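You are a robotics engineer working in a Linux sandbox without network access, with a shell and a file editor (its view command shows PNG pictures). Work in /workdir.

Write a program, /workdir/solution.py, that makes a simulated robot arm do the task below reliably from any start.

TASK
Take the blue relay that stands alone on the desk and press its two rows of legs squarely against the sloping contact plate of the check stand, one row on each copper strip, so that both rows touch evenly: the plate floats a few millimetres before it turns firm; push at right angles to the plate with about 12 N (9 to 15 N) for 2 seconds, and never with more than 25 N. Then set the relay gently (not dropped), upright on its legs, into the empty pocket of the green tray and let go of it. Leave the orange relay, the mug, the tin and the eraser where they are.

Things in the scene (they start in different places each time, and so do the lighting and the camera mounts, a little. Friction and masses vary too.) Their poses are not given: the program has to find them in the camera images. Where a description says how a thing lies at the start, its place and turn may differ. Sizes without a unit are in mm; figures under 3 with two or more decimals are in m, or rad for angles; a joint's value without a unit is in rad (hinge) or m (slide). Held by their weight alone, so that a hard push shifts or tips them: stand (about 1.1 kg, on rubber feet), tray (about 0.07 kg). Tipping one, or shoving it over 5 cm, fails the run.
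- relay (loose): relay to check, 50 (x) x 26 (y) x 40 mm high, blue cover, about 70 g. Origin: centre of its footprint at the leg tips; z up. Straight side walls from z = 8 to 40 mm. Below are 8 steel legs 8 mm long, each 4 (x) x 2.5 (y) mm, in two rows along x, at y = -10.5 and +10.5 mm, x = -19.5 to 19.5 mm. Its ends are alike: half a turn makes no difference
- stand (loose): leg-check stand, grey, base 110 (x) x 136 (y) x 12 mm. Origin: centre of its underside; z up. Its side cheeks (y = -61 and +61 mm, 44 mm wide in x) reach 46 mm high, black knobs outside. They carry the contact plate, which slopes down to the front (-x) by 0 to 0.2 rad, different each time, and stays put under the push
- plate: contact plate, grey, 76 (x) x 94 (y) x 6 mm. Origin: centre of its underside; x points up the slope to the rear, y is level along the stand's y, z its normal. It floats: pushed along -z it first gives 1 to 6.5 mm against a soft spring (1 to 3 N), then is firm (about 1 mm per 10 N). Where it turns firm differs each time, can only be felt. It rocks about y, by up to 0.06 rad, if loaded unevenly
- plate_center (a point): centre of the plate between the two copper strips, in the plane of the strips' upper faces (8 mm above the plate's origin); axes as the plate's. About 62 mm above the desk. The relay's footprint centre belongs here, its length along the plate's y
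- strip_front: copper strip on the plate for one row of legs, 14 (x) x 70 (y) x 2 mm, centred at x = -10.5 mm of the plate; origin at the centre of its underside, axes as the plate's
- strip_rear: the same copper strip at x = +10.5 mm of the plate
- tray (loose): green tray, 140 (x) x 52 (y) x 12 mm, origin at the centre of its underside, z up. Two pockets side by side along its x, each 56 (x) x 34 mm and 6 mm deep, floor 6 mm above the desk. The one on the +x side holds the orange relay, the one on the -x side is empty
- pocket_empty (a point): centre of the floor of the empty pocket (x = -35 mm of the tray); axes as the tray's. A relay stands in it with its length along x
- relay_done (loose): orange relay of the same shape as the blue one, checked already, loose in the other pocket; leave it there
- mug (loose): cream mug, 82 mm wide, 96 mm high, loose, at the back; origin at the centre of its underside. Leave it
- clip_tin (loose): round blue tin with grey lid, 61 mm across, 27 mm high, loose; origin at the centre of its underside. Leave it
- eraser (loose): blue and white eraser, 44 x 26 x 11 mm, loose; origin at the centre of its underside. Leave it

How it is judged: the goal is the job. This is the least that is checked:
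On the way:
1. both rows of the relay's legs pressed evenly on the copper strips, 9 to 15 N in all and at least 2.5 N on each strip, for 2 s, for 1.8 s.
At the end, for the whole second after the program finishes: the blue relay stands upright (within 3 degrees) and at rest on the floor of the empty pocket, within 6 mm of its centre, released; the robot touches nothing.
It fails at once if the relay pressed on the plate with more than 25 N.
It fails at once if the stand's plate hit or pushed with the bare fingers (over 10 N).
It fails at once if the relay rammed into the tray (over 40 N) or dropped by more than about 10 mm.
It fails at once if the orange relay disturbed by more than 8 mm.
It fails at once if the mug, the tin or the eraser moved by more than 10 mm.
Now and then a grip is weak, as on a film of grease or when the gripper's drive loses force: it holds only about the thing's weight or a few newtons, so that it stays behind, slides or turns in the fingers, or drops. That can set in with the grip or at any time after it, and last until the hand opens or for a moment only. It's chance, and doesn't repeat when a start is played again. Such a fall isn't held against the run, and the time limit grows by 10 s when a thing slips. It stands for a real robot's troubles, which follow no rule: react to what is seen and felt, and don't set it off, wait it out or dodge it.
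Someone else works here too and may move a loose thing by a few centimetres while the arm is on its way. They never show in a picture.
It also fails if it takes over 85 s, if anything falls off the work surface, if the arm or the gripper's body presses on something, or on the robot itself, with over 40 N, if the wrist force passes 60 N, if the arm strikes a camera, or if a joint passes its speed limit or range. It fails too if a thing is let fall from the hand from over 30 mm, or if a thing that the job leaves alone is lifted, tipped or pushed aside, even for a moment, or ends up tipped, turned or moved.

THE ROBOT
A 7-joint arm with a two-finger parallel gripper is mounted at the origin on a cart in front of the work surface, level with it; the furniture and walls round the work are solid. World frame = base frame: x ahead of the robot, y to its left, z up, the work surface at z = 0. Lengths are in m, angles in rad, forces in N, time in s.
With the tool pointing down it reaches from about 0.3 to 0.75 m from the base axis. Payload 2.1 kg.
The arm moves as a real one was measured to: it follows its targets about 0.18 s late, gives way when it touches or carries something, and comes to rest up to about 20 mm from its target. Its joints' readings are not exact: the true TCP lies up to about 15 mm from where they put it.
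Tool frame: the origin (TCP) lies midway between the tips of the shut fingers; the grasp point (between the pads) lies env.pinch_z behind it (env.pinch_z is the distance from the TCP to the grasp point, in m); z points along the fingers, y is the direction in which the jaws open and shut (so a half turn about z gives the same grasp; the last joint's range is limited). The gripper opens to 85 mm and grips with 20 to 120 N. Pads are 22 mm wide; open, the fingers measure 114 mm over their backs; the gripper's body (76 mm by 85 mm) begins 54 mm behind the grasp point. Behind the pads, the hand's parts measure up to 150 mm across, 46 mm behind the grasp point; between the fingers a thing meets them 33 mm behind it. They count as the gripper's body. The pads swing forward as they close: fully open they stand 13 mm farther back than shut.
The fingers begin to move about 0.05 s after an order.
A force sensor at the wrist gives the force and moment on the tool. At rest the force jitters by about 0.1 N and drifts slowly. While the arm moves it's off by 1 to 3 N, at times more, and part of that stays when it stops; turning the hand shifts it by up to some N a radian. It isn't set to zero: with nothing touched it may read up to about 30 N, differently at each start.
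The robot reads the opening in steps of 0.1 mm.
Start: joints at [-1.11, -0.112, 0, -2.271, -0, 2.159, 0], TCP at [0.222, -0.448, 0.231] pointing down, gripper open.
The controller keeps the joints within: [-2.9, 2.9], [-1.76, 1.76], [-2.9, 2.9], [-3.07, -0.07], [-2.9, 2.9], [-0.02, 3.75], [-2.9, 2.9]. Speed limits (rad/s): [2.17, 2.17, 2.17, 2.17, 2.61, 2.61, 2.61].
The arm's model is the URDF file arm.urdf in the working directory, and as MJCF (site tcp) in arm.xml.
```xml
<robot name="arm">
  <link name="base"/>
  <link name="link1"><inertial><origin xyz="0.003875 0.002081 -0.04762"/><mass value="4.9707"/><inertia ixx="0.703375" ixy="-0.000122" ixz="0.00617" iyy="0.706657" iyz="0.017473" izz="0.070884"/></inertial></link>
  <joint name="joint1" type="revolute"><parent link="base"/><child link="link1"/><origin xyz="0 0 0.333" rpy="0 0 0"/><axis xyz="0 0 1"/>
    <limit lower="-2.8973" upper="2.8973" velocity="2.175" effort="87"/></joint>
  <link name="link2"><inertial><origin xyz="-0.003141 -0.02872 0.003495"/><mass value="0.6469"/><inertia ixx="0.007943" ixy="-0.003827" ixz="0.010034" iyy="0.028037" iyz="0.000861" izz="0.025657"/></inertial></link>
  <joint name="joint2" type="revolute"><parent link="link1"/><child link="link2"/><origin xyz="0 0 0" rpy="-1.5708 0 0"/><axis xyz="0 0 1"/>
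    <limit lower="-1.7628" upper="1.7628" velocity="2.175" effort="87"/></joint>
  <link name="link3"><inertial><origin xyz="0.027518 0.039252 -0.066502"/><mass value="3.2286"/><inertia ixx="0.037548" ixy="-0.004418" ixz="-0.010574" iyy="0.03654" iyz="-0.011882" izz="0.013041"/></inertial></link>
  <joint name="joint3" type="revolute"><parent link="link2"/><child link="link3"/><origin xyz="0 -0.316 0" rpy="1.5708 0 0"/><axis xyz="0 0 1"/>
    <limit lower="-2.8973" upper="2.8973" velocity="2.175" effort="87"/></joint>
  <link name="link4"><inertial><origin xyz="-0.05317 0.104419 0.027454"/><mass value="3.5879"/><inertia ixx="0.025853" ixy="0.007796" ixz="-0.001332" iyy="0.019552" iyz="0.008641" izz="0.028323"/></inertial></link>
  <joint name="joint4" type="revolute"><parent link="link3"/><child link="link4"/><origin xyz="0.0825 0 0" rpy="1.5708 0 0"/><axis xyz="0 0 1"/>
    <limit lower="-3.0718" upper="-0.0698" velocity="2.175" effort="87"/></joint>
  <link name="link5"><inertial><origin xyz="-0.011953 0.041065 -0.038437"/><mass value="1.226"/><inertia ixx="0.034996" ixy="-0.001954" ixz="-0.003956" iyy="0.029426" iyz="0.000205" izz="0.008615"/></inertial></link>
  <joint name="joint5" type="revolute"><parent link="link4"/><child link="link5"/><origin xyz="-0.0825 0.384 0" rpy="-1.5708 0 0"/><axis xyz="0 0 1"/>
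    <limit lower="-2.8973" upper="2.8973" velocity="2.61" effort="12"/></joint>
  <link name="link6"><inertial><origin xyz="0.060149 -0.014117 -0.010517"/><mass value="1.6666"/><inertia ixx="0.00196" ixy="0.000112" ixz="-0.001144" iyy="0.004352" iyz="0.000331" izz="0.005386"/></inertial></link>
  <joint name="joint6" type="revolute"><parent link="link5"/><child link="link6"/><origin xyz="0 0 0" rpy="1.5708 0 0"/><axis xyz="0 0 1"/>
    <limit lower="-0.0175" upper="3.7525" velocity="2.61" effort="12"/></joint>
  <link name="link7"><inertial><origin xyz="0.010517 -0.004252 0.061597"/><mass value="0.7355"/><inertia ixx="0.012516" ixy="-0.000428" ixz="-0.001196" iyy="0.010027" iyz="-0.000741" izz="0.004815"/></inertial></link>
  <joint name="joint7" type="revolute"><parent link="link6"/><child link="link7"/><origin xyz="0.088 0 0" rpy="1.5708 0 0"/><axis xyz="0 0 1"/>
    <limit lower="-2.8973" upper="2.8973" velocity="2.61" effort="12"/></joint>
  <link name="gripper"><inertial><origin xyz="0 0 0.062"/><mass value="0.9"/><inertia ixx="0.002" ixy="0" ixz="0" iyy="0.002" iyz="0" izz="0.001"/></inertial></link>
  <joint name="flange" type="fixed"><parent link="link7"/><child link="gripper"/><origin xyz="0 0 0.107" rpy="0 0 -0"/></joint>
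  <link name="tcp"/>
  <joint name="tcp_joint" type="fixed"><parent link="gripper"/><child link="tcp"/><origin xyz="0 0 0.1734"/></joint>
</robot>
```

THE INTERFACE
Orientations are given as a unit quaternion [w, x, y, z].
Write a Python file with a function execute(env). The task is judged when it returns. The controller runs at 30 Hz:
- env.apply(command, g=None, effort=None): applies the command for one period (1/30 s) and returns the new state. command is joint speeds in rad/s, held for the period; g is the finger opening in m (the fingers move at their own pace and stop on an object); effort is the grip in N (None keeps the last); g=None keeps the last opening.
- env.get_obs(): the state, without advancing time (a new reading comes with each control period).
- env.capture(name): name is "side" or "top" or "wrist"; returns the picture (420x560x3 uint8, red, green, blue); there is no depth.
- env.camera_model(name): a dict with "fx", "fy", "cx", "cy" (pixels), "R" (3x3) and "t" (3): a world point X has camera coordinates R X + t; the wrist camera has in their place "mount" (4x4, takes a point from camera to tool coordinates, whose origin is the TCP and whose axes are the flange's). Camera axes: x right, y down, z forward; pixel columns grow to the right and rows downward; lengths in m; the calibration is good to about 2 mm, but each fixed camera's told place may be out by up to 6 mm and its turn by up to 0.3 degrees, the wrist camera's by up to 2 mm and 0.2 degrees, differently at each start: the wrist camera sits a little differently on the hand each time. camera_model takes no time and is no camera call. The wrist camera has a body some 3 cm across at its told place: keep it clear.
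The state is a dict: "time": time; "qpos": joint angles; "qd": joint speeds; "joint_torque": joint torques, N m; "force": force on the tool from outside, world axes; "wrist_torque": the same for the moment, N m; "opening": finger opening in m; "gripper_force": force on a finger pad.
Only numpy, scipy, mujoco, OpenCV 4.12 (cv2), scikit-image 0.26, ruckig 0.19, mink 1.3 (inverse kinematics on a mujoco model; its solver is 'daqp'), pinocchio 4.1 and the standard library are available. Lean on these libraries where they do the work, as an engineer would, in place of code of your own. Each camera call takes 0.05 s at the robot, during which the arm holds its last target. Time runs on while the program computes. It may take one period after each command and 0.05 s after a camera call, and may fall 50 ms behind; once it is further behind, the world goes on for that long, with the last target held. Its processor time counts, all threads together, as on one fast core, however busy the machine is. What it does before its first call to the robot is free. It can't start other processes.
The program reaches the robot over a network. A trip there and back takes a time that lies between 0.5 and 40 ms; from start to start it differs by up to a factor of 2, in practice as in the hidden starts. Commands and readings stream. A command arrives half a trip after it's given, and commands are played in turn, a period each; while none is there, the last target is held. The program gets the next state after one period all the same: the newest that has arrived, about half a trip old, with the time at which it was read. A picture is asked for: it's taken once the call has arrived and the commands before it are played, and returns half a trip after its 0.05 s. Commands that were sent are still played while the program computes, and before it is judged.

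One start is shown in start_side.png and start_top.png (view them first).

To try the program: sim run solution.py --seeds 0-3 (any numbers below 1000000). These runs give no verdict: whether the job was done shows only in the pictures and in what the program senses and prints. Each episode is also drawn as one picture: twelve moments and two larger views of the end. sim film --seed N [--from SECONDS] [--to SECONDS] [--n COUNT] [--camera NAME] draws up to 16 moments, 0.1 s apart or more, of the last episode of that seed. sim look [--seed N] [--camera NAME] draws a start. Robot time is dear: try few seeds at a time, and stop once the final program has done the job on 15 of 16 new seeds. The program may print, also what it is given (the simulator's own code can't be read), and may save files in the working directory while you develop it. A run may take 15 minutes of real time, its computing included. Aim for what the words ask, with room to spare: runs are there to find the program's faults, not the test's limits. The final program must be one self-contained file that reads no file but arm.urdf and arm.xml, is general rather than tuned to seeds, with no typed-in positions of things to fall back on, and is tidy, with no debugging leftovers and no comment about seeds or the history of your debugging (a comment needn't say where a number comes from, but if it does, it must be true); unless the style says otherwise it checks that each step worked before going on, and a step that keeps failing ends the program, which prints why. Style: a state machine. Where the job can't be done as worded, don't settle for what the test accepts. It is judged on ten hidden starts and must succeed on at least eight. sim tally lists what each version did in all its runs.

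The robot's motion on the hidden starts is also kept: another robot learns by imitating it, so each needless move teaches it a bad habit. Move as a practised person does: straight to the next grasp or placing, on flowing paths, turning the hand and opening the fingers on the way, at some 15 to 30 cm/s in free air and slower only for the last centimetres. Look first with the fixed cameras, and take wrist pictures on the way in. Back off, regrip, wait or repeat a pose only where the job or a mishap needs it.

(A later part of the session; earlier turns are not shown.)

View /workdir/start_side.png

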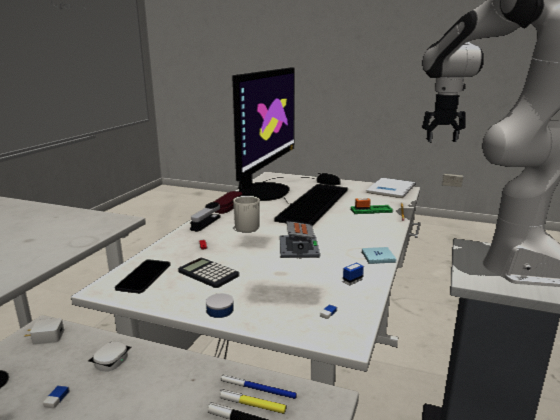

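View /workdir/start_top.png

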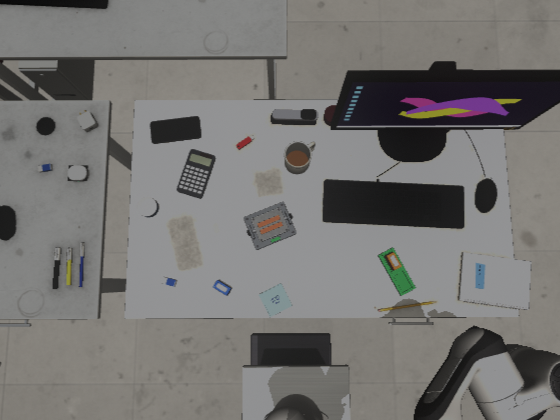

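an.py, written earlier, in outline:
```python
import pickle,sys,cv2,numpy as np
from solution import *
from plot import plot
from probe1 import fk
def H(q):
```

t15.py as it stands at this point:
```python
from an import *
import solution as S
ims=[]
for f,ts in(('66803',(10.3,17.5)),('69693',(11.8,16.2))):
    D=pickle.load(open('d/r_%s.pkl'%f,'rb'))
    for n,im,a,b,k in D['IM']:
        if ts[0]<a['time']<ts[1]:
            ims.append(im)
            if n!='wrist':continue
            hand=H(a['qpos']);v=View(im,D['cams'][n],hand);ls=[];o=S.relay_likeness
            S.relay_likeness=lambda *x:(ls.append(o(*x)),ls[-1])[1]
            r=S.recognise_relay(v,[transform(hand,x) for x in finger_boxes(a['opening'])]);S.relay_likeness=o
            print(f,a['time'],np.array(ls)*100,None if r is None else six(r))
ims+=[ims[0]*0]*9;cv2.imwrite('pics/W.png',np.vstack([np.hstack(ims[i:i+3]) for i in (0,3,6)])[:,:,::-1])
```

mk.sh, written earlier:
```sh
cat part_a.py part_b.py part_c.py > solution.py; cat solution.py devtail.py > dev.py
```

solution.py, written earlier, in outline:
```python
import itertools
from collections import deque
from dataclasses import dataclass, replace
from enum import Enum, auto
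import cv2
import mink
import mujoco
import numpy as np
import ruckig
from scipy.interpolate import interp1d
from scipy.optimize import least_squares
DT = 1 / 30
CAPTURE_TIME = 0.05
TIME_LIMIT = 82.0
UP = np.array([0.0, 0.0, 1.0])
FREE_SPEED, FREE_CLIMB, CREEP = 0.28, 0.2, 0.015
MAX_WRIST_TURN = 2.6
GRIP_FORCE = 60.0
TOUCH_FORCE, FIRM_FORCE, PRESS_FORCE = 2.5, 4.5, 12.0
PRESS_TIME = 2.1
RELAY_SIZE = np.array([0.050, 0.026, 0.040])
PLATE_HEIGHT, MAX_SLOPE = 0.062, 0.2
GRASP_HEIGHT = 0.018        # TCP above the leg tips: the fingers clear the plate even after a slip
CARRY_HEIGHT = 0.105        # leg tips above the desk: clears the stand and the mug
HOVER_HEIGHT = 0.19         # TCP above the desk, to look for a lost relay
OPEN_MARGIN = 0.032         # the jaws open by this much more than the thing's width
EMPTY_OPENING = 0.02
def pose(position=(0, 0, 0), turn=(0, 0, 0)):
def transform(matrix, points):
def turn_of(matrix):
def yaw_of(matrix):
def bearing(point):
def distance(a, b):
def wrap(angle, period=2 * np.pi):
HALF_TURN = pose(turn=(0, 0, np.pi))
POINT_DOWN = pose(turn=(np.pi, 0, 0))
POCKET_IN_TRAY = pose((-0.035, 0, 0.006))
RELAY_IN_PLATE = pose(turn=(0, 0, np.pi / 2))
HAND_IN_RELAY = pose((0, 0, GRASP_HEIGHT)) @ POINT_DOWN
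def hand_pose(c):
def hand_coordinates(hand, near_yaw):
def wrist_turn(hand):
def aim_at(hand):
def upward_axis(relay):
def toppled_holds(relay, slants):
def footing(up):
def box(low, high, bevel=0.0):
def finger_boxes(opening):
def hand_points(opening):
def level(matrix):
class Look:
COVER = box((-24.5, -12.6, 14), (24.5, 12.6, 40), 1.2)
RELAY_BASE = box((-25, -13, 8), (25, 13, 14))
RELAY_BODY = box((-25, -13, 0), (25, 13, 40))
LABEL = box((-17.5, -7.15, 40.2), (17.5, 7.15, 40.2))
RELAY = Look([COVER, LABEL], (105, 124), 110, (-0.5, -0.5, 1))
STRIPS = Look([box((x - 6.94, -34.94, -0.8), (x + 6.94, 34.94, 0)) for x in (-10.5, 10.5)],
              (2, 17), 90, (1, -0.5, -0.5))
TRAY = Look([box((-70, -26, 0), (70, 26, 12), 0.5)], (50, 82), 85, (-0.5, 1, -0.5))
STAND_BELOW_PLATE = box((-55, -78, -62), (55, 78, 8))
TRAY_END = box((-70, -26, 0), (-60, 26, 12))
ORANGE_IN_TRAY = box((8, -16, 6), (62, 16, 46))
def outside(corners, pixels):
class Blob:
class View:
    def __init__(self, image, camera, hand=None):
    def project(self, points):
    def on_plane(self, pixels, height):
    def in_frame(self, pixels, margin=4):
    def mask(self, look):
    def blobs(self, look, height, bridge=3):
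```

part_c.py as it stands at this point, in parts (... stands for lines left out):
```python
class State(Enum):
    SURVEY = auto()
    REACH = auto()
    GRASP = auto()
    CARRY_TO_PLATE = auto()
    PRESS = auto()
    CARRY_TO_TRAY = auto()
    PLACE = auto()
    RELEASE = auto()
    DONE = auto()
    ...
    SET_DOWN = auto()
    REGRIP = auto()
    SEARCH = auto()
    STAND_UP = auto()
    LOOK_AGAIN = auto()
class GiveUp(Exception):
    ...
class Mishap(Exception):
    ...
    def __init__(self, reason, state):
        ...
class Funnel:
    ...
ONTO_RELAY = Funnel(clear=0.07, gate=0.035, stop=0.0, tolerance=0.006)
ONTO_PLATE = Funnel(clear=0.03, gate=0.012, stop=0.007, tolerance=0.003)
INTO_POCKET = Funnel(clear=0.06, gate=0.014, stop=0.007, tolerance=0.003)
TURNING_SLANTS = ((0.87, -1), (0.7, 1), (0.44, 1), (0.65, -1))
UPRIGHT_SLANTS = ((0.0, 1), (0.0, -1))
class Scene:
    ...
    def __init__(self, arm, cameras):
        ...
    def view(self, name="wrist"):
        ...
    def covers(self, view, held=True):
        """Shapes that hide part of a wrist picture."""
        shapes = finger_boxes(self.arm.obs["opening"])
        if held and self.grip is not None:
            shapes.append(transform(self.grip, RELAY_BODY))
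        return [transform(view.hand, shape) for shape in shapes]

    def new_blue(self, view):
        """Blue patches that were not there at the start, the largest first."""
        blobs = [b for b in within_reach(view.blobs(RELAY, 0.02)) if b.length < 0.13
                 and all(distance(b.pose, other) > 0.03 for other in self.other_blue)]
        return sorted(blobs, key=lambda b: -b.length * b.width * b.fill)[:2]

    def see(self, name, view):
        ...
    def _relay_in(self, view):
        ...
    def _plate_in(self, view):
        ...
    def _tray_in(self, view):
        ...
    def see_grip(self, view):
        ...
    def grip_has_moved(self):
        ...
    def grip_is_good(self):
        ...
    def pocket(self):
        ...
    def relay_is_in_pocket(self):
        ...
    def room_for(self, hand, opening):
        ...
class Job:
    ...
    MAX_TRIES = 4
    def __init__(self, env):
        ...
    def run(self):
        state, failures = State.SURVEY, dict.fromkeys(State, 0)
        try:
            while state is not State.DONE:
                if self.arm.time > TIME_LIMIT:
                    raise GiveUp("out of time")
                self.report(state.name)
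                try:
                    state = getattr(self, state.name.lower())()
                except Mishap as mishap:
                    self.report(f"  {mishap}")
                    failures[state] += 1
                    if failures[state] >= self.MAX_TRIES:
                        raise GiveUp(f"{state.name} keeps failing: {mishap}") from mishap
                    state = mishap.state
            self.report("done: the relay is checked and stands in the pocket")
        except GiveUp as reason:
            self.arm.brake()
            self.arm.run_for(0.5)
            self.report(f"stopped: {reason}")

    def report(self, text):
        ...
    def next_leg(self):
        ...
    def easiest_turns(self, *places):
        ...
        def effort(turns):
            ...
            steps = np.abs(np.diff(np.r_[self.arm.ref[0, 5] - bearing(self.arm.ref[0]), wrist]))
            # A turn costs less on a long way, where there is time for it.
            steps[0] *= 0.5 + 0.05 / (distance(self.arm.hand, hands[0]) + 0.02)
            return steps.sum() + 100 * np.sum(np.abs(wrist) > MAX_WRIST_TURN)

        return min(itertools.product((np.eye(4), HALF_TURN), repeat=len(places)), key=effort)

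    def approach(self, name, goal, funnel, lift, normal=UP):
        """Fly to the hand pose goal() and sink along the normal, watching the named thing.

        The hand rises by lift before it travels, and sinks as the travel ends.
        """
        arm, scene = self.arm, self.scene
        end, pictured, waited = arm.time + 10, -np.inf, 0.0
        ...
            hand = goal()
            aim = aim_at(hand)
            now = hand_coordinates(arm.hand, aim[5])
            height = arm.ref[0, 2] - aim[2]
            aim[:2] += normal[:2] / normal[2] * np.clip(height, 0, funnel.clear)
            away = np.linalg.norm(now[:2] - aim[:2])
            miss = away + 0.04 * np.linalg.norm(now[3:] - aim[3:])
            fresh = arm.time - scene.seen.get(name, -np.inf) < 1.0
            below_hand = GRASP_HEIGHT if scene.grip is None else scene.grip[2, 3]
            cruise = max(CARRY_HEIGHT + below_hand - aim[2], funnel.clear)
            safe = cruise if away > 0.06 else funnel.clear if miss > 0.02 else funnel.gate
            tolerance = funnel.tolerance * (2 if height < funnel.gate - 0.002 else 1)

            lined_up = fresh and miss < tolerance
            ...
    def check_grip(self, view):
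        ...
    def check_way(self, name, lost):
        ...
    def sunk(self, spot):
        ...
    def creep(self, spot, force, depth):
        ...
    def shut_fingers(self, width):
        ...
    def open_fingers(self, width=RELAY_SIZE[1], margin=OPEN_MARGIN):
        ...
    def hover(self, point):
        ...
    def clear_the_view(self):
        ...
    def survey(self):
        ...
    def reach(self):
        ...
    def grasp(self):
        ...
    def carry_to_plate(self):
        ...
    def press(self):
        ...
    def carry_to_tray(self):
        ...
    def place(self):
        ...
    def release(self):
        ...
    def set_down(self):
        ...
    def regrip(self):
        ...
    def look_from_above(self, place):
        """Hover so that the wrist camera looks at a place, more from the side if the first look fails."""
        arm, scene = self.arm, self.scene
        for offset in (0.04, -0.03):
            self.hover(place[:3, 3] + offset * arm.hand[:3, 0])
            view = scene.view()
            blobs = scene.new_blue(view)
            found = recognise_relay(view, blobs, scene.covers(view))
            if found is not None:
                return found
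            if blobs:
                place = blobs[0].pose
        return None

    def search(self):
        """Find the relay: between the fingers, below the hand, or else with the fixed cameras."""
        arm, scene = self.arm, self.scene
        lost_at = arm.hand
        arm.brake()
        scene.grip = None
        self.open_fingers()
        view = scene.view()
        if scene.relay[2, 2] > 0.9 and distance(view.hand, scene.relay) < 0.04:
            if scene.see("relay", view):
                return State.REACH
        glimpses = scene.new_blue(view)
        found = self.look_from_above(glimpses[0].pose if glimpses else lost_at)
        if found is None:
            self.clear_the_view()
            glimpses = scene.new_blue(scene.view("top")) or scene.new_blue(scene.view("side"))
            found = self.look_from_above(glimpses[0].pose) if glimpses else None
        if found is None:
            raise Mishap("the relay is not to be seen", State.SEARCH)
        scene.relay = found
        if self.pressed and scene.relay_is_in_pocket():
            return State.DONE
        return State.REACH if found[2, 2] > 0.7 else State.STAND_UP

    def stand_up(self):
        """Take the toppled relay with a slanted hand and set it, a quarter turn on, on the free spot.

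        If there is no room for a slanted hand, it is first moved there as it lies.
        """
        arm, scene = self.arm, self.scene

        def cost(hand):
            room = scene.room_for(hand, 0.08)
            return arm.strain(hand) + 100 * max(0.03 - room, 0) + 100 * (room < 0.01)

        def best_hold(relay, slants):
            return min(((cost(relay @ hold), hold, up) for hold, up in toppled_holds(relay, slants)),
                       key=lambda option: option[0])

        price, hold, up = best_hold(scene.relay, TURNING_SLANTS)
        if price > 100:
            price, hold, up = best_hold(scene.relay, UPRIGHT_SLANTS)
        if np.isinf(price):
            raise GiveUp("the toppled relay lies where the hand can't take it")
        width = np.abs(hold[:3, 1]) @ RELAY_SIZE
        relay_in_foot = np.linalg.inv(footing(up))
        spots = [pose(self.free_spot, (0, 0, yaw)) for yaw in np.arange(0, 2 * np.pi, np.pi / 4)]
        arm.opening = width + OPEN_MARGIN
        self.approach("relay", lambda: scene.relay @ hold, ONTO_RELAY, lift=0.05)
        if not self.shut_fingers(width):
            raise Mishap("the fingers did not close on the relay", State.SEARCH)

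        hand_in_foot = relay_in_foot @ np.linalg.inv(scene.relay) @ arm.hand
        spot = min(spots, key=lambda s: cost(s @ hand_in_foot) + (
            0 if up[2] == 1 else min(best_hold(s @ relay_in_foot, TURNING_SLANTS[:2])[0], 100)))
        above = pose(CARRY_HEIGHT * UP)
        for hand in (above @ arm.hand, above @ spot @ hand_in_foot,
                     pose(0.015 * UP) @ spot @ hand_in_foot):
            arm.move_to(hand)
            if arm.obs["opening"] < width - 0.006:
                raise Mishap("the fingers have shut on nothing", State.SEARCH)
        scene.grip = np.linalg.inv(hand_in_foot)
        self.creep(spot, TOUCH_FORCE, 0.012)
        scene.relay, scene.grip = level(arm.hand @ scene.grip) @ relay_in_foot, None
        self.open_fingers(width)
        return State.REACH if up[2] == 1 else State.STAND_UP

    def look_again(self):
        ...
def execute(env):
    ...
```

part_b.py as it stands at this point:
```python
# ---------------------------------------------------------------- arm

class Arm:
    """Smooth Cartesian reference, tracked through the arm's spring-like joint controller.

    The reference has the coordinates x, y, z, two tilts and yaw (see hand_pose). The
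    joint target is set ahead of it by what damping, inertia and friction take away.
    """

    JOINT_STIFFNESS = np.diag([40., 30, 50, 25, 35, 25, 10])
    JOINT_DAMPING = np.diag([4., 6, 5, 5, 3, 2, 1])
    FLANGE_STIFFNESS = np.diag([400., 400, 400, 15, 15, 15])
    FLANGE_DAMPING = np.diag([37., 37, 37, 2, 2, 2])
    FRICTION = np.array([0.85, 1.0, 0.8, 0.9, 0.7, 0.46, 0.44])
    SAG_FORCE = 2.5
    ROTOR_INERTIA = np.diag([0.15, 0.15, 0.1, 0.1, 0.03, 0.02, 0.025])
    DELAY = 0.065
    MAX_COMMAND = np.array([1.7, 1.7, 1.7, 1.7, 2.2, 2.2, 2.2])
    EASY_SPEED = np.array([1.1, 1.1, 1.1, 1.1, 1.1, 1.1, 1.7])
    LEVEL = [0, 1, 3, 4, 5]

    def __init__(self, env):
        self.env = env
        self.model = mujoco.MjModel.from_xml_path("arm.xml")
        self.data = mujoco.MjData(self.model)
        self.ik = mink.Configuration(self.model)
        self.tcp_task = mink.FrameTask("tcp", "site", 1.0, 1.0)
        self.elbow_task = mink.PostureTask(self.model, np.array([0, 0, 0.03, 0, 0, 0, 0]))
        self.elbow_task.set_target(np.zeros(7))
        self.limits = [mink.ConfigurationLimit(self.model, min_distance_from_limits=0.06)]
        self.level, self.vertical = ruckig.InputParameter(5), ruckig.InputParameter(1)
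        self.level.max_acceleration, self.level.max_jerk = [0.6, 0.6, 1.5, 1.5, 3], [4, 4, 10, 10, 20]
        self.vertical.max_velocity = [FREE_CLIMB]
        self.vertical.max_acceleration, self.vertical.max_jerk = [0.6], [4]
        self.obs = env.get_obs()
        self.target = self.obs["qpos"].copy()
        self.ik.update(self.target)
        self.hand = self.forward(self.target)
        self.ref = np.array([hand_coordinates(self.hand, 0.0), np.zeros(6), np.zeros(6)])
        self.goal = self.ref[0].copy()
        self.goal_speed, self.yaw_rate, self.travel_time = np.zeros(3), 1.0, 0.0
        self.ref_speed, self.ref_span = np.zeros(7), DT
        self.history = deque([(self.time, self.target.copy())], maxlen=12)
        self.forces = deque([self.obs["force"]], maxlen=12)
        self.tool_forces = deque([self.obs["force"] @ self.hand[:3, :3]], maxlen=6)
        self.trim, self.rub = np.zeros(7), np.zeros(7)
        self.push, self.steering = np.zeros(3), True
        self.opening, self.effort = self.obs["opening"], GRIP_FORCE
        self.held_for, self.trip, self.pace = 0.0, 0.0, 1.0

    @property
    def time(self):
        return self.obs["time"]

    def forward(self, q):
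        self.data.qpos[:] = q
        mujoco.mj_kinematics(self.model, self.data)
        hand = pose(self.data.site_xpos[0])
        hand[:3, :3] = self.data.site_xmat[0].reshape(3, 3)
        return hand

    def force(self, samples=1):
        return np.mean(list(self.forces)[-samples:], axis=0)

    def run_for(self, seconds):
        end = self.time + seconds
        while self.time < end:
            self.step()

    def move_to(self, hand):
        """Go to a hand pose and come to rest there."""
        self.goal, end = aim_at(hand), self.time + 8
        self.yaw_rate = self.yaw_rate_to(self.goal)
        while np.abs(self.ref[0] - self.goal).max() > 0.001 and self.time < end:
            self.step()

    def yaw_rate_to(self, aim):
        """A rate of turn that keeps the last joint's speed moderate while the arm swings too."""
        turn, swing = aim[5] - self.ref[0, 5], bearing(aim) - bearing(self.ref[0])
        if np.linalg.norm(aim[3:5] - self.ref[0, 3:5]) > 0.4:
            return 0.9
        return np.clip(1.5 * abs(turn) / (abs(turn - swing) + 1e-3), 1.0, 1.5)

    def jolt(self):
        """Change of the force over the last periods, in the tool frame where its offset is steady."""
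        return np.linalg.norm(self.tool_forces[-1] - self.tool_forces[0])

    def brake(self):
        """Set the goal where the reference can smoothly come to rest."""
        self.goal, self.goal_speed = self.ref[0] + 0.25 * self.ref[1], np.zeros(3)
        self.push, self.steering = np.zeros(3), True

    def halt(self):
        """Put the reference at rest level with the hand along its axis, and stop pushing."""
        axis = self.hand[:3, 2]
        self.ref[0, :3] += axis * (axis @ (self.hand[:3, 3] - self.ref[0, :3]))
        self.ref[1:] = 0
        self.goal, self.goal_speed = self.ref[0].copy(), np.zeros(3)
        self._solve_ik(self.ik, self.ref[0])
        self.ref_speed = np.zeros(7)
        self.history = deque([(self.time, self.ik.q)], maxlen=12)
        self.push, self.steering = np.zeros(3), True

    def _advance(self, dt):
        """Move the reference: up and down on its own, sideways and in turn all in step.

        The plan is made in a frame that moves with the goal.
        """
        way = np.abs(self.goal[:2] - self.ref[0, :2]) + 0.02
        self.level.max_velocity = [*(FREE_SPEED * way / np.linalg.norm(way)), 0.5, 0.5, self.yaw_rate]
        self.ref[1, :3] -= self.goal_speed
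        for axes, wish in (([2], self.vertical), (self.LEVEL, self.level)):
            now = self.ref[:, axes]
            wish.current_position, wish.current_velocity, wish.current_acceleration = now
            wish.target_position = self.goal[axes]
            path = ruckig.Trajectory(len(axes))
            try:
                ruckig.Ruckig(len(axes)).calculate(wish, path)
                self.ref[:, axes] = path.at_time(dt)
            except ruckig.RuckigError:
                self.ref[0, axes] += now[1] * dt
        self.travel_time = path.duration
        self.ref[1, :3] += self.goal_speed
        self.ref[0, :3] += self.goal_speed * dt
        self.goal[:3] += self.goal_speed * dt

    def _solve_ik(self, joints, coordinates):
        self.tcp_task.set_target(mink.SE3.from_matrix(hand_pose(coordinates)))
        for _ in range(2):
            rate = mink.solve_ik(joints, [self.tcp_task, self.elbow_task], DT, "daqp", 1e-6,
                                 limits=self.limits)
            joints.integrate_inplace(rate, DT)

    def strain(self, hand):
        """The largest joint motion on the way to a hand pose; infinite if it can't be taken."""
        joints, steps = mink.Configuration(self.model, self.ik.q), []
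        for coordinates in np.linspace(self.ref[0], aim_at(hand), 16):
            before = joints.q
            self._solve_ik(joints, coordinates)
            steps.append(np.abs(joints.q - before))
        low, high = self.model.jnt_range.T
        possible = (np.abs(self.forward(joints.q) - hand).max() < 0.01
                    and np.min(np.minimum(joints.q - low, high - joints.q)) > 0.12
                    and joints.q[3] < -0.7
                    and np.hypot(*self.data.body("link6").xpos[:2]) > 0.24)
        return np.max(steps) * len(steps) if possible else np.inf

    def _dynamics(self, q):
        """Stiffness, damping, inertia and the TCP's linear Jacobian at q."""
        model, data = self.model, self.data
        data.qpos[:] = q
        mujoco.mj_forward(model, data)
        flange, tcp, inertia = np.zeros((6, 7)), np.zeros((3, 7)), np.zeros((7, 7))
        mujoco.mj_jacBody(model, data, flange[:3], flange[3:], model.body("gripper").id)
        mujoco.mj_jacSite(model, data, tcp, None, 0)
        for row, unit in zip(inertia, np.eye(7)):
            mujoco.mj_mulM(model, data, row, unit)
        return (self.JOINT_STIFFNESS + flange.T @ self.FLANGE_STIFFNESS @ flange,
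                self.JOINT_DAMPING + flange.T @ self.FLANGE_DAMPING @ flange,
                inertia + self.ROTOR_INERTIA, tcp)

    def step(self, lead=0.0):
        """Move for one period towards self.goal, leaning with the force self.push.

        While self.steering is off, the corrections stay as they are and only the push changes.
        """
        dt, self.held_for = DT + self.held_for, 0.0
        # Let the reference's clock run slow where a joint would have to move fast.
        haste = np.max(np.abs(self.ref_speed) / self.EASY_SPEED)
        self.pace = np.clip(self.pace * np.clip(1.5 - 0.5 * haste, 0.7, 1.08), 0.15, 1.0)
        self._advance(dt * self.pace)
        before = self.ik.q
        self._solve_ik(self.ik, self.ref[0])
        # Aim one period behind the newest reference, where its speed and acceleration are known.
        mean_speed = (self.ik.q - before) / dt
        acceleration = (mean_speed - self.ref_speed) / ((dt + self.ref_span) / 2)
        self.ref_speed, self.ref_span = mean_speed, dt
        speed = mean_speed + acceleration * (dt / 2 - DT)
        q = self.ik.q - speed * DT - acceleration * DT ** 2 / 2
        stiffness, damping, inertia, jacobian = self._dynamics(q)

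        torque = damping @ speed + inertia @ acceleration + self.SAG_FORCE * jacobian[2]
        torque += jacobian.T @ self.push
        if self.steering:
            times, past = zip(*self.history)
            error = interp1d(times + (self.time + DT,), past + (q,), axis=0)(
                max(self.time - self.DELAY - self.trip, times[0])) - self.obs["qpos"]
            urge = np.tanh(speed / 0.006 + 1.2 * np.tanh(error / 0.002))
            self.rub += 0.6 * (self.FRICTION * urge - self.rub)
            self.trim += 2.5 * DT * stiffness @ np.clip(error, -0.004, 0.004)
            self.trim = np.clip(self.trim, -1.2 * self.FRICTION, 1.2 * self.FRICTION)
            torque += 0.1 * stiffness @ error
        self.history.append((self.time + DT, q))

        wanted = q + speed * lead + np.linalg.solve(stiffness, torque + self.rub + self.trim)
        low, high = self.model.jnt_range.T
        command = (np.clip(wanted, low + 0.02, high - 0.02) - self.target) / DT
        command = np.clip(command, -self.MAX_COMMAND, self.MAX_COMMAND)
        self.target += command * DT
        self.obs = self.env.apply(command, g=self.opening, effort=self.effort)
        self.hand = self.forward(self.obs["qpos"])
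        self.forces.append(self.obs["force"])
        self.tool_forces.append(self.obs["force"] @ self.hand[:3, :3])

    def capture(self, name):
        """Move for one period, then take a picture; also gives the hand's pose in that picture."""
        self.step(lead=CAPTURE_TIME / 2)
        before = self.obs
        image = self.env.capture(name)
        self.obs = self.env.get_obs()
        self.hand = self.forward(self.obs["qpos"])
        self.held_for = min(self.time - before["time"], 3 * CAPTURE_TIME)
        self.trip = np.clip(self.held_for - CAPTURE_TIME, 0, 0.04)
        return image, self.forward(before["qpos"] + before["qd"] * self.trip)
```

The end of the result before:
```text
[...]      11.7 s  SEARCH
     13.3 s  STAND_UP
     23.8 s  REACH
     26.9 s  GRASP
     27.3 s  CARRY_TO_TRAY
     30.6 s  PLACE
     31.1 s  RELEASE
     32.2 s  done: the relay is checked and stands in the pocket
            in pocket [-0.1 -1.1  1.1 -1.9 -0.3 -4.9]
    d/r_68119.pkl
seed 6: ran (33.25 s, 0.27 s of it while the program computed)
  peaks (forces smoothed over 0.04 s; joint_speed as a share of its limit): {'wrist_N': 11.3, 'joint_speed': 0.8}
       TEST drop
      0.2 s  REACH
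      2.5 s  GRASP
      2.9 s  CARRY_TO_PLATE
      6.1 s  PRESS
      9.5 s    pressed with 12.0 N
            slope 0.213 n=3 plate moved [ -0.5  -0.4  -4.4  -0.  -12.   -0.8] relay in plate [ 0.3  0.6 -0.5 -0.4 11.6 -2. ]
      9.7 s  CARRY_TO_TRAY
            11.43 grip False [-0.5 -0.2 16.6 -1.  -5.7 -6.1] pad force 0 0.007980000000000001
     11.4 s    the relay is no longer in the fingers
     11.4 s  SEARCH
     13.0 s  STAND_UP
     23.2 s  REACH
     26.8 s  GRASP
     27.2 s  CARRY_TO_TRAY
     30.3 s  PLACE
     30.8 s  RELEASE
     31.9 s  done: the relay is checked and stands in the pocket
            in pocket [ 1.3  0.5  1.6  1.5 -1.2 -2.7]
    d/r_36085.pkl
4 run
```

```bash
cd /workdir; cat > t15.py <<'E'
from an import *
import solution as S
ims=[]
for f,ts,st in(('66803',(24.5,31),3),('69693',(11.8,20),1)):
    D=pickle.load(open('d/r_%s.pkl'%f,'rb'));L=D['LOG']
    for n,im,a,b,k in [m for m in D['IM'] if ts[0]<m[2]['time']<ts[1]][::st][:6]:
            im=im.copy();ims.append(im)
            if n!='wrist':continue
            hand=H(a['qpos']);v=View(im,D['cams'][n],hand);ls=[];o=S.relay_likeness
            S.relay_likeness=lambda *x:(ls.append(o(*x)),ls[-1])[1]
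            r=S.recognise_relay(v,v.blobs(RELAY,.02),[transform(hand,x) for x in finger_boxes(a['opening'])]);S.relay_likeness=o
            print(f,a['time'],np.array(ls)*100,None if r is None else six(r),six(L[k]['relay']))
            cv2.polylines(im,[cv2.convexHull(v.project(transform(L[k]['relay'],COVER)).astype(np.int32))],True,(255,255,0))
ims+=[ims[0]*0]*12;cv2.imwrite('pics/W.png',np.vstack([np.hstack(ims[i:i+3]) for i in (0,3,6,9)])[:,:,::-1])
for f in('68119','36085'):
    L=pickle.load(open('d/r_%s.pkl'%f,'rb'))['LOG'];v=np.abs([l['qd'] for l in L])/[2.17,2.17,2.17,2.17,2.61,2.61,2.61];i=v.max(1).argmax();print(L[i]['time'],v[i]*100,L[i]['qpos'],v[i-12:i+12].max(1)*100)
E
python3 t15.py
```

View /workdir/pics/W.png

```text
66803 24.7167 [19.9 16.9 86.2 10.7 26.5 17.5 18.  10.7 42.   0.2 36.3 14.2 25.9 52.1 33.2 34.8 24.6  2.3] [ 528.1  313.2   39.3 3071.    84.9  -40.3] [ 528.2  313.2   39.4 3071.1   84.9  -40.3]
66803 25.3417 [19.6 19.8 85.8 10.1 29.  17.8 17.6 16.6 42.6  3.3  1.6  4.5  3.8  3.4  4.   3.7  1.8  1.7 19.6 77.2  8.5 47.2 50.  48.8 40.8 75.  15.6] [ 527.3  312.6   38.7 3067.9   91.6  -22. ] [ 528.2  313.2   39.4 3071.1   84.9  -40.3]
66803 25.9 [ 1.4  9.7 63.   9.2 24.3  5.4 10.7 11.5 41.4 13.7  4.9  5.4 11.6  9.2 10.6  9.4  5.8  6.9 15.4 31.  12.6 35.1 13.6 13.  27.2 20.4 11.5] None [ 528.2  313.2   39.4 3071.1   84.9  -40.3]
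66803 26.4583 [37.   9.6 22.8 19.9 14.4 16.3 17.4  9.6 11.3 11.9 31.6  8.  34.1 10.  22.6 32.4 22.7 13.2] None [ 528.2  313.2   39.4 3071.1   84.9  -40.3]
66803 27.0167 [38.3  9.3 23.3 20.1 12.1 16.1 17.7 10.  12.  11.7 31.7  7.3 33.8 10.5 25.8 32.1 22.5 13.9] None [ 528.2  313.2   39.4 3071.1   84.9  -40.3]
66803 27.575 [35.5  9.6 22.2 19.5 15.6 17.9 18.4 11.1 11.7  8.8 22.7  5.8 27.2  7.3 21.7 30.  25.4 14.3] None [ 528.2  313.2   39.4 3071.1   84.9  -40.3]
69693 12.1833 [56.2 36.6 38.2 56.6 42.  20.8 17.6 23.1 77.8] [ 638.1  -70.6   37.3 2341.2 2063.5   51.5] [ 645.5  150.9   65.8 -132.3  -87.3 1104.9]
69693 13.4667 [] None [ 645.5  150.9   65.8 -132.3  -87.3 1104.9]
69693 14.35 [14.2  6.2 37.9  7.7 12.5  7.6 25.3  9.3 25.3] None [ 645.5  150.9   65.8 -132.3  -87.3 1104.9]
69693 18.8667 [ 0.7  1.1  9.3  5.7 10.9  8.4  5.1  2.9  6.7  8.  28.2  0.  29.   9.3 31.2 35.4 32.3 13.6] None [ 645.5  150.9   65.8 -132.3  -87.3 1104.9]
69693 19.875 [] None [ 645.5  150.9   65.8 -132.3  -87.3 1104.9]
14.8083 [18.9  4.   0.1  8.4 79.1  1.6 78.3] [-0.1  0.2  0.  -2.6 -0.3  3.2  0.3] [56.5 43.1 43.2 51.3 57.4 58.1 59.5 49.  49.4 60.2 70.1 72.8 79.1 63.2 55.1 59.1 66.3 72.7 73.9 53.6 47.2 46.7 43.1 39.2]
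14.425 [13.6  1.3  0.   4.9 75.8  2.4 50. ] [ 0.1  0.2 -0.  -2.5 -0.4  3.2  0.5] [41.1 45.1 37.9 37.4 40.4 39.9 38.4 54.  46.3 44.9 55.4 67.  75.8 73.1 53.4 44.8 43.4 41.6 40.5 44.7 36.3 34.8 37.9 39.3]
```

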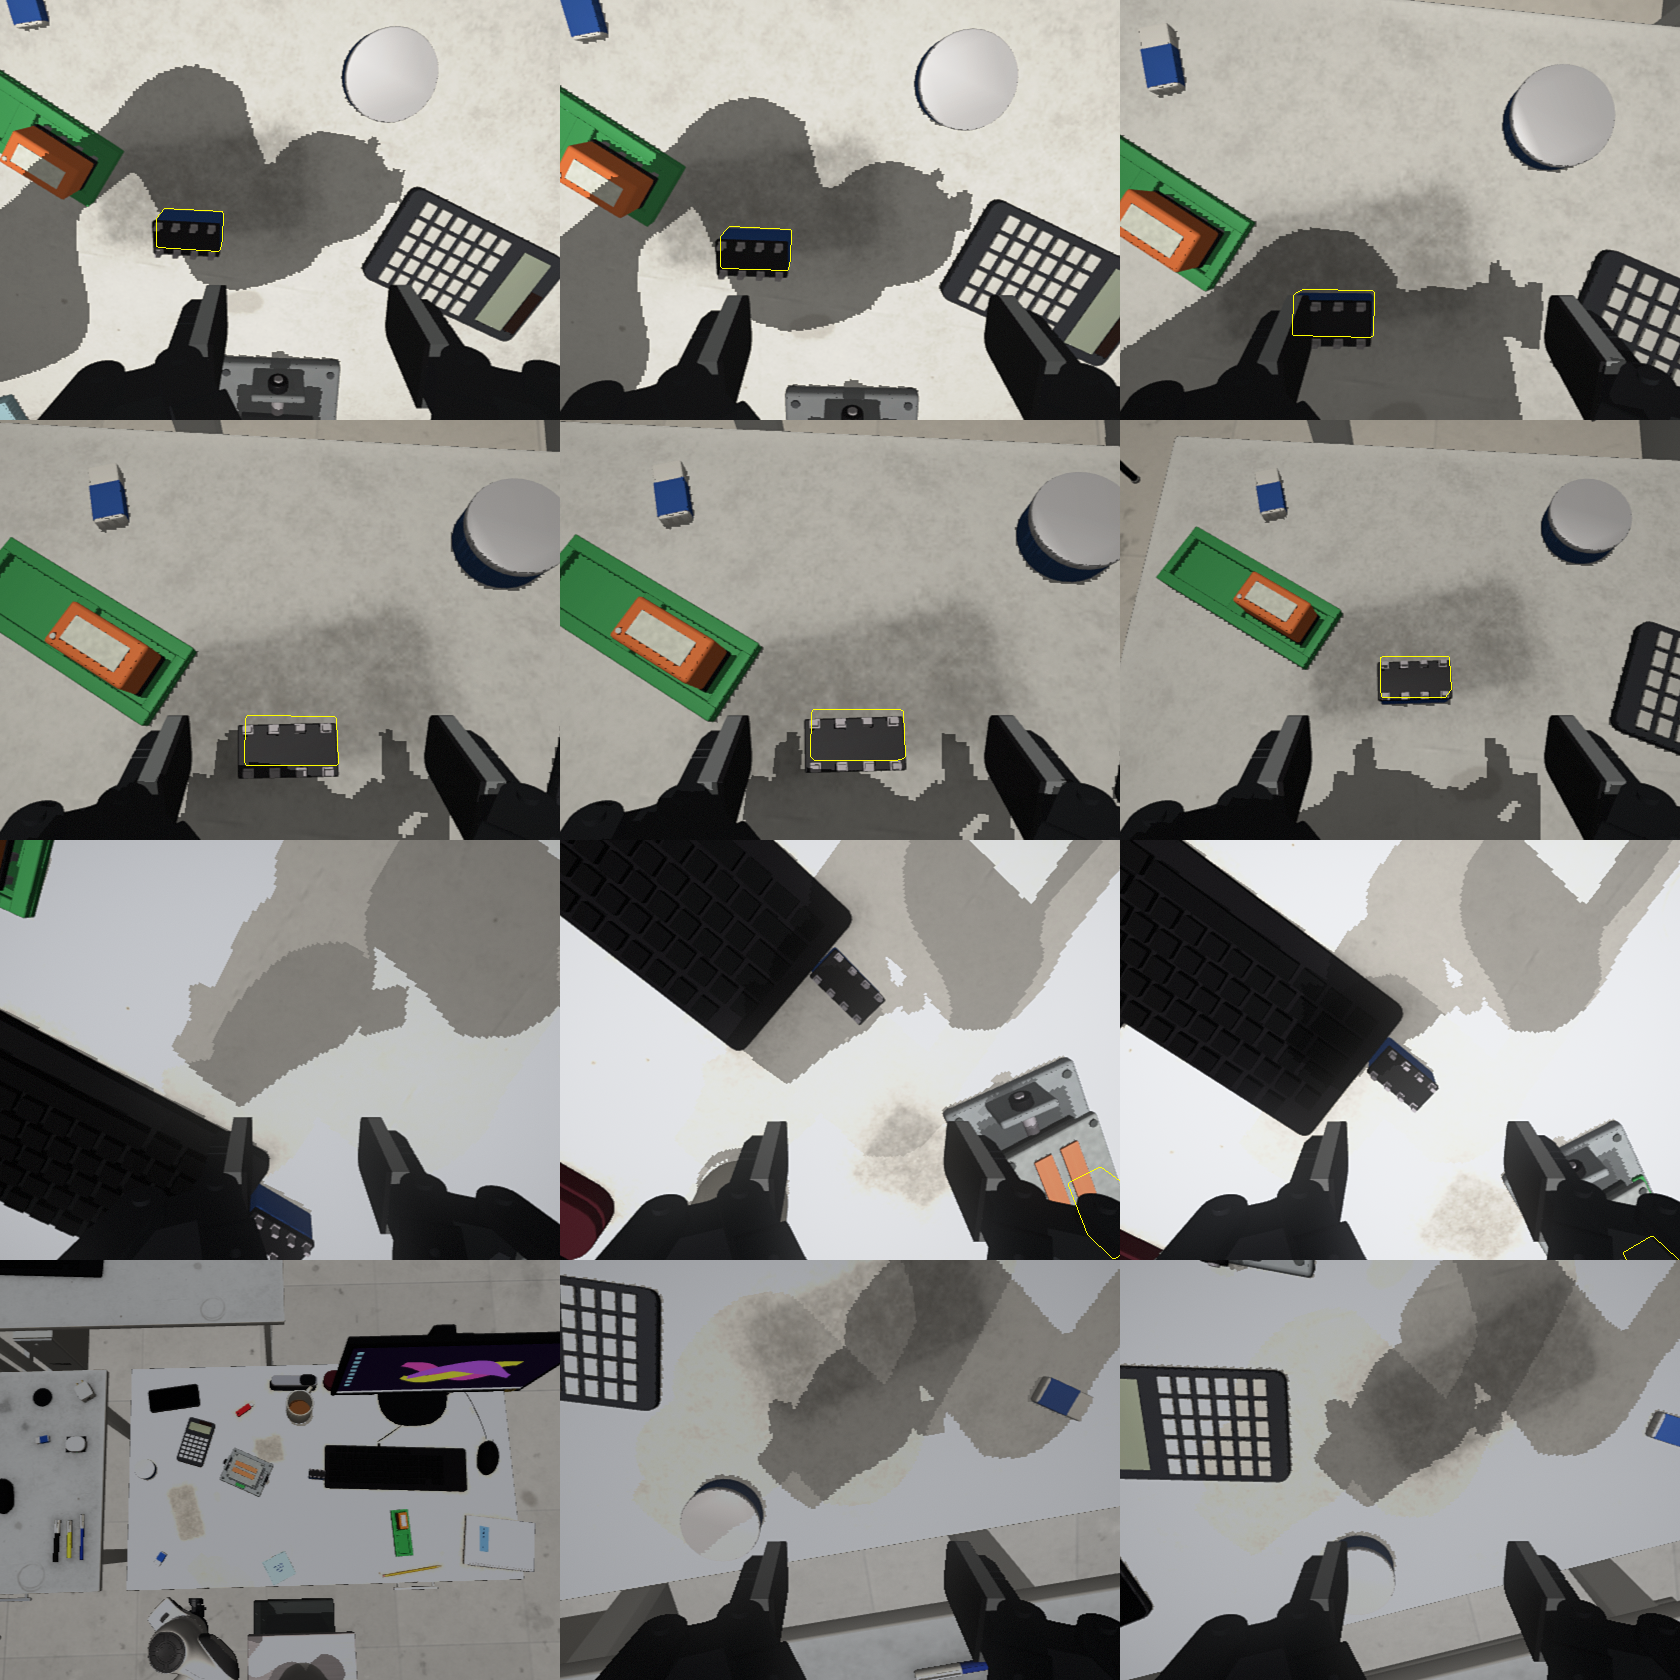

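```bash
cd /workdir; python3 - <<'E'
def sub(f,a,b,n=1):
    s=open(f).read(); assert a in s,(f,a); open(f,'w').write(s.replace(a,b))
A='part_a.py';B='part_b.py';C='part_c.py'
sub(C,'def approach(self, name, goal, funnel, lift, normal=UP):','def approach(self, name, goal, funnel, lift, normal=UP, must_see=True):')
sub(C,'fresh = arm.time - scene.seen.get(name, -np.inf) < 1.0','fresh = not must_see or arm.time - scene.seen.get(name, -np.inf) < 1.0')
sub(C,'                if near:\n','                if near and must_see:\n')
sub(C,'''        self.approach("relay", lambda: scene.relay @ hold, ONTO_RELAY, lift=0.05)
''','''        # A relay on its top shows no blue to a camera above it.
        self.approach("relay", lambda: scene.relay @ hold, ONTO_RELAY, lift=0.05,
                      must_see=scene.relay[2, 2] > -0.7)
''')
sub(C,'(0.04, -0.03)','(0.04, -0.07)')
sub(C,'''    def new_blue(self, view):''','''    def new_blue(self, *views):''')
sub(C,'''        blobs = [b for b in within_reach(view.blobs(RELAY, 0.02)) if b.length < 0.13
                 and all(distance(b.pose, other) > 0.03 for other in self.other_blue)]''','''        blobs = [b for view in views for b in within_reach(view.blobs(RELAY, 0.02))
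                 if b.length < 0.13 and all(distance(b.pose, o) > 0.035 for o in self.other_blue)]''')
sub(C,'scene.new_blue(scene.view("top")) or scene.new_blue(scene.view("side"))','scene.new_blue(scene.view("top"), scene.view("side"))')
sub(B,'[1.7, 1.7, 1.7, 1.7, 2.2, 2.2, 2.2]','[1.7, 1.7, 1.7, 1.7, 1.7, 1.9, 2.1]')
sub(C,'''            self.report("done: the relay is checked and stands in the pocket")
''','''            off = 1000 * distance(self.scene.relay, self.scene.pocket())
            self.report(f"done: the relay stands in the pocket, {off:.1f} mm from its centre")
''')
E
sh mk.sh; cat dev.py exp4.py > dev1.py; sim run dev1.py --seeds 3-4 | grep -v -e drawn -e SURVEY -e printed; sim run dev.py --seeds 11-16 | grep -v -e drawn -e SURVEY -e printed
```

```text
seed 3: ran (46.74 s, 0.65 s of it while the program computed)
  peaks (forces smoothed over 0.04 s; joint_speed as a share of its limit): {'wrist_N': 11.57, 'joint_speed': 0.74}; upsets: ['relay was moved 25 mm at 0.7 s']
       TEST drop
      0.2 s  REACH
      2.1 s  GRASP
      2.5 s  CARRY_TO_PLATE
      5.3 s  PRESS
      8.9 s    pressed with 12.0 N
            slope 0.045 n=4 plate moved [-0.5  0.1 -5.8 -0.1  9.3  0.9] relay in plate [ 0.7 -0.3 -0.8  0.6 -9.8 -1.3]
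      9.1 s  CARRY_TO_TRAY
     10.6 s    the relay is no longer in the fingers
     10.6 s  SEARCH
     12.7 s  STAND_UP
     15.4 s    the fingers did not close on the relay
     15.4 s  SEARCH
     18.0 s  STAND_UP
     26.8 s  STAND_UP
     36.9 s  REACH
     40.0 s  GRASP
     40.3 s  CARRY_TO_TRAY
     43.7 s  PLACE
     44.3 s  RELEASE
     45.4 s  done: the relay stands in the pocket, 1.4 mm from its centre
            in pocket [ 1.   0.9  0.5  0.5 -0.6  0.2]
    d/r_66803.pkl
seed 4: ran (47.12 s, 1.52 s of it while the program computed)
  peaks (forces smoothed over 0.04 s; joint_speed as a share of its limit): {'wrist_N': 11.4, 'joint_speed': 0.5}
       TEST drop
      0.2 s  REACH
      4.3 s  GRASP
      4.6 s  CARRY_TO_PLATE
            4.71 grip True [ -0.2   0.4  16.8  -0.4 -10.   -4.4] pad force 61 0.024624
      6.6 s  PRESS
     10.2 s    pressed with 12.0 N
            slope 0.156 n=4 plate moved [ -0.7  -0.3  -6.1   0.  -14.7  -2.6] relay in plate [ 0.5  0.5 -0.8 -0.  15.3  3.2]
     10.4 s  CARRY_TO_TRAY
     11.9 s    the fingers have shut on nothing
     11.9 s  SEARCH
     20.5 s    the relay is not to be seen
     20.5 s  SEARCH
     28.7 s    the relay is not to be seen
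     28.7 s  SEARCH
     37.0 s    the relay is not to be seen
     37.0 s  SEARCH
     45.2 s    the relay is not to be seen
     45.7 s  stopped: SEARCH keeps failing: the relay is not to be seen
    d/r_69693.pkl
2 run
seed 11: ran (16.96 s)
  peaks (forces smoothed over 0.04 s; joint_speed as a share of its limit): {'wrist_N': 11.73, 'joint_speed': 0.43}
      0.2 s  REACH
      4.3 s  GRASP
      4.6 s  CARRY_TO_PLATE
            4.72 grip True [ 0.3  0.  15.4 -0.2 14.6 -0.6] pad force 60 0.024624
      7.3 s  PRESS
     10.9 s    pressed with 12.0 N
            slope 0.052 n=4 plate moved [-0.4 -0.4 -2.4  0.  -8.8  1.1] relay in plate [ 0.3  1.1 -0.6  1.3  8.  -0.6]
     11.1 s  CARRY_TO_TRAY
     13.3 s  PLACE
     13.8 s    the relay has not reached the pocket's floor
     13.8 s  CARRY_TO_TRAY
     14.0 s  PLACE
     14.6 s  RELEASE
     15.7 s  done: the relay stands in the pocket, 0.8 mm from its centre
            in pocket [-0.6 -0.4  3.7  1.1  1.8 -0. ]
    d/r_55813.pkl
seed 12: ran (14.72 s)
  peaks (forces smoothed over 0.04 s; joint_speed as a share of its limit): {'wrist_N': 11.27, 'joint_speed': 0.57}
      0.2 s  REACH
      2.0 s  GRASP
      2.4 s  CARRY_TO_PLATE
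      5.8 s  PRESS
      9.5 s    pressed with 12.0 N
            slope 0.115 n=4 plate moved [-0.8 -0.  -6.1  0.   6.3  0.8] relay in plate [ 1.   0.4 -0.8  0.5 -6.5 -1.2]
      9.7 s  CARRY_TO_TRAY
     11.9 s  PLACE
     12.4 s  RELEASE
     13.4 s  done: the relay stands in the pocket, 1.3 mm from its centre
            in pocket [ 1.  -0.8  1.1 -1.3 -0.6  0.4]
    d/r_39195.pkl
seed 13: ran (15.69 s)
  peaks (forces smoothed over 0.04 s; joint_speed as a share of its limit): {'wrist_N': 10.95, 'joint_speed': 0.61}; upsets: ['relay was moved 32 mm at 2.4 s']
      0.2 s  REACH
      3.8 s  GRASP
      4.2 s  CARRY_TO_PLATE
      6.3 s  PRESS
      9.7 s    pressed with 12.0 N
            slope 0.063 n=5 plate moved [ -0.6  -0.2  -2.9   0.  -17.   -0.9] relay in plate [ 0.   0.3 -1.2 -1.1 18.9  2.5]
      9.9 s  CARRY_TO_TRAY
     12.7 s  PLACE
     13.3 s  RELEASE
     14.4 s  done: the relay stands in the pocket, 1.1 mm from its centre
            in pocket [ 0.3 -1.1  0.8 -2.  -1.2 -3.8]
    d/r_78912.pkl
seed 14: ran (14.87 s, 0.07 s of it while the program computed)
  peaks (forces smoothed over 0.04 s; joint_speed as a share of its limit): {'wrist_N': 11.23, 'joint_speed': 0.47}
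      0.2 s  REACH
      2.4 s  GRASP
      2.8 s  CARRY_TO_PLATE
      5.8 s  PRESS
      9.4 s    pressed with 12.0 N
            slope 0.152 n=4 plate moved [-0.5  0.3 -4.9 -0.  -1.9 -0.9] relay in plate [ 0.5 -0.7 -0.7  0.   1.9  0.6]
      9.6 s  CARRY_TO_TRAY
     11.9 s  PLACE
     12.5 s  RELEASE
     13.5 s  done: the relay stands in the pocket, 0.7 mm from its centre
            in pocket [ 0.5  0.5  0.7  0.7 -0.2 -1.4]
    d/r_78602.pkl
seed 15: ran (22.8 s, 0.05 s of it while the program computed)
  peaks (forces smoothed over 0.04 s; joint_speed as a share of its limit): {'wrist_N': 14.54, 'joint_speed': 0.56}
      0.2 s  REACH
      2.9 s  GRASP
      3.2 s  CARRY_TO_PLATE
            3.33 grip True [ -0.1   2.2  15.9  -0.2 -18.7   1.7] pad force 61 0.02451
      6.8 s  PRESS
     10.3 s    pressed with 12.0 N
            slope 0.146 n=3 plate moved [ -1.2  -0.   -6.6   0.  -14.6   1.8] relay in plate [ 1.3  0.7 -0.6  1.1 14.8 -4.6]
     10.5 s  CARRY_TO_TRAY
     13.4 s    the hand met something on its way to the tray
     13.4 s  CARRY_TO_TRAY
     13.8 s  PLACE
     14.3 s  RELEASE
     15.1 s    the relay does not stand in the middle of the pocket
     15.1 s  REACH
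     15.9 s  GRASP
     16.3 s  CARRY_TO_TRAY
            16.35 grip True [ 0.9  2.3 17.2 -0.1 17.2 -1.1] pad force 60 0.02451
     16.5 s  PLACE
            17.70 grip True [ 0.6  2.3  7.7 -0.2 29.7 -0.7] pad force 22 0.025422
     17.7 s  RELEASE
     18.5 s    the relay does not stand in the middle of the pocket
     18.5 s  REACH
     19.2 s  GRASP
     19.5 s  CARRY_TO_TRAY
            19.63 grip True [ 0.9  2.3 17.5 -0.1  2.8  2.6] pad force 60 0.02451
     19.8 s  PLACE
     20.4 s  RELEASE
     21.4 s  done: the relay stands in the pocket, 0.9 mm from its centre
            in pocket [  0.7   0.5   3.6   0.5  -1.4 -11.2]
    d/r_71251.pkl
seed 16: ran (15.45 s)
  peaks (forces smoothed over 0.04 s; joint_speed as a share of its limit): {'wrist_N': 11.1, 'joint_speed': 0.62}; upsets: ['relay was moved 20 mm at 0.8 s']
      0.2 s  REACH
      2.5 s  GRASP
      2.9 s  CARRY_TO_PLATE
      6.2 s  PRESS
      9.8 s    pressed with 12.0 N
            slope 0.155 n=4 plate moved [-0.6  0.  -7.8  0.  -1.4 -1.7] relay in plate [ 0.5 -0.1 -2.6  0.6  1.8  1.1]
     10.0 s  CARRY_TO_TRAY
            10.11 grip True [ -1.4   0.8  16.3  -0.4 -10.7  -0.1] pad force 66 0.024396
     12.5 s  PLACE
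     13.1 s  RELEASE
     14.2 s  done: the relay stands in the pocket, 1.1 mm from its centre
            in pocket [ 0.9 -0.6  0.7 -1.2 -0.8 -3.6]
    d/r_61916.pkl
6 run
```

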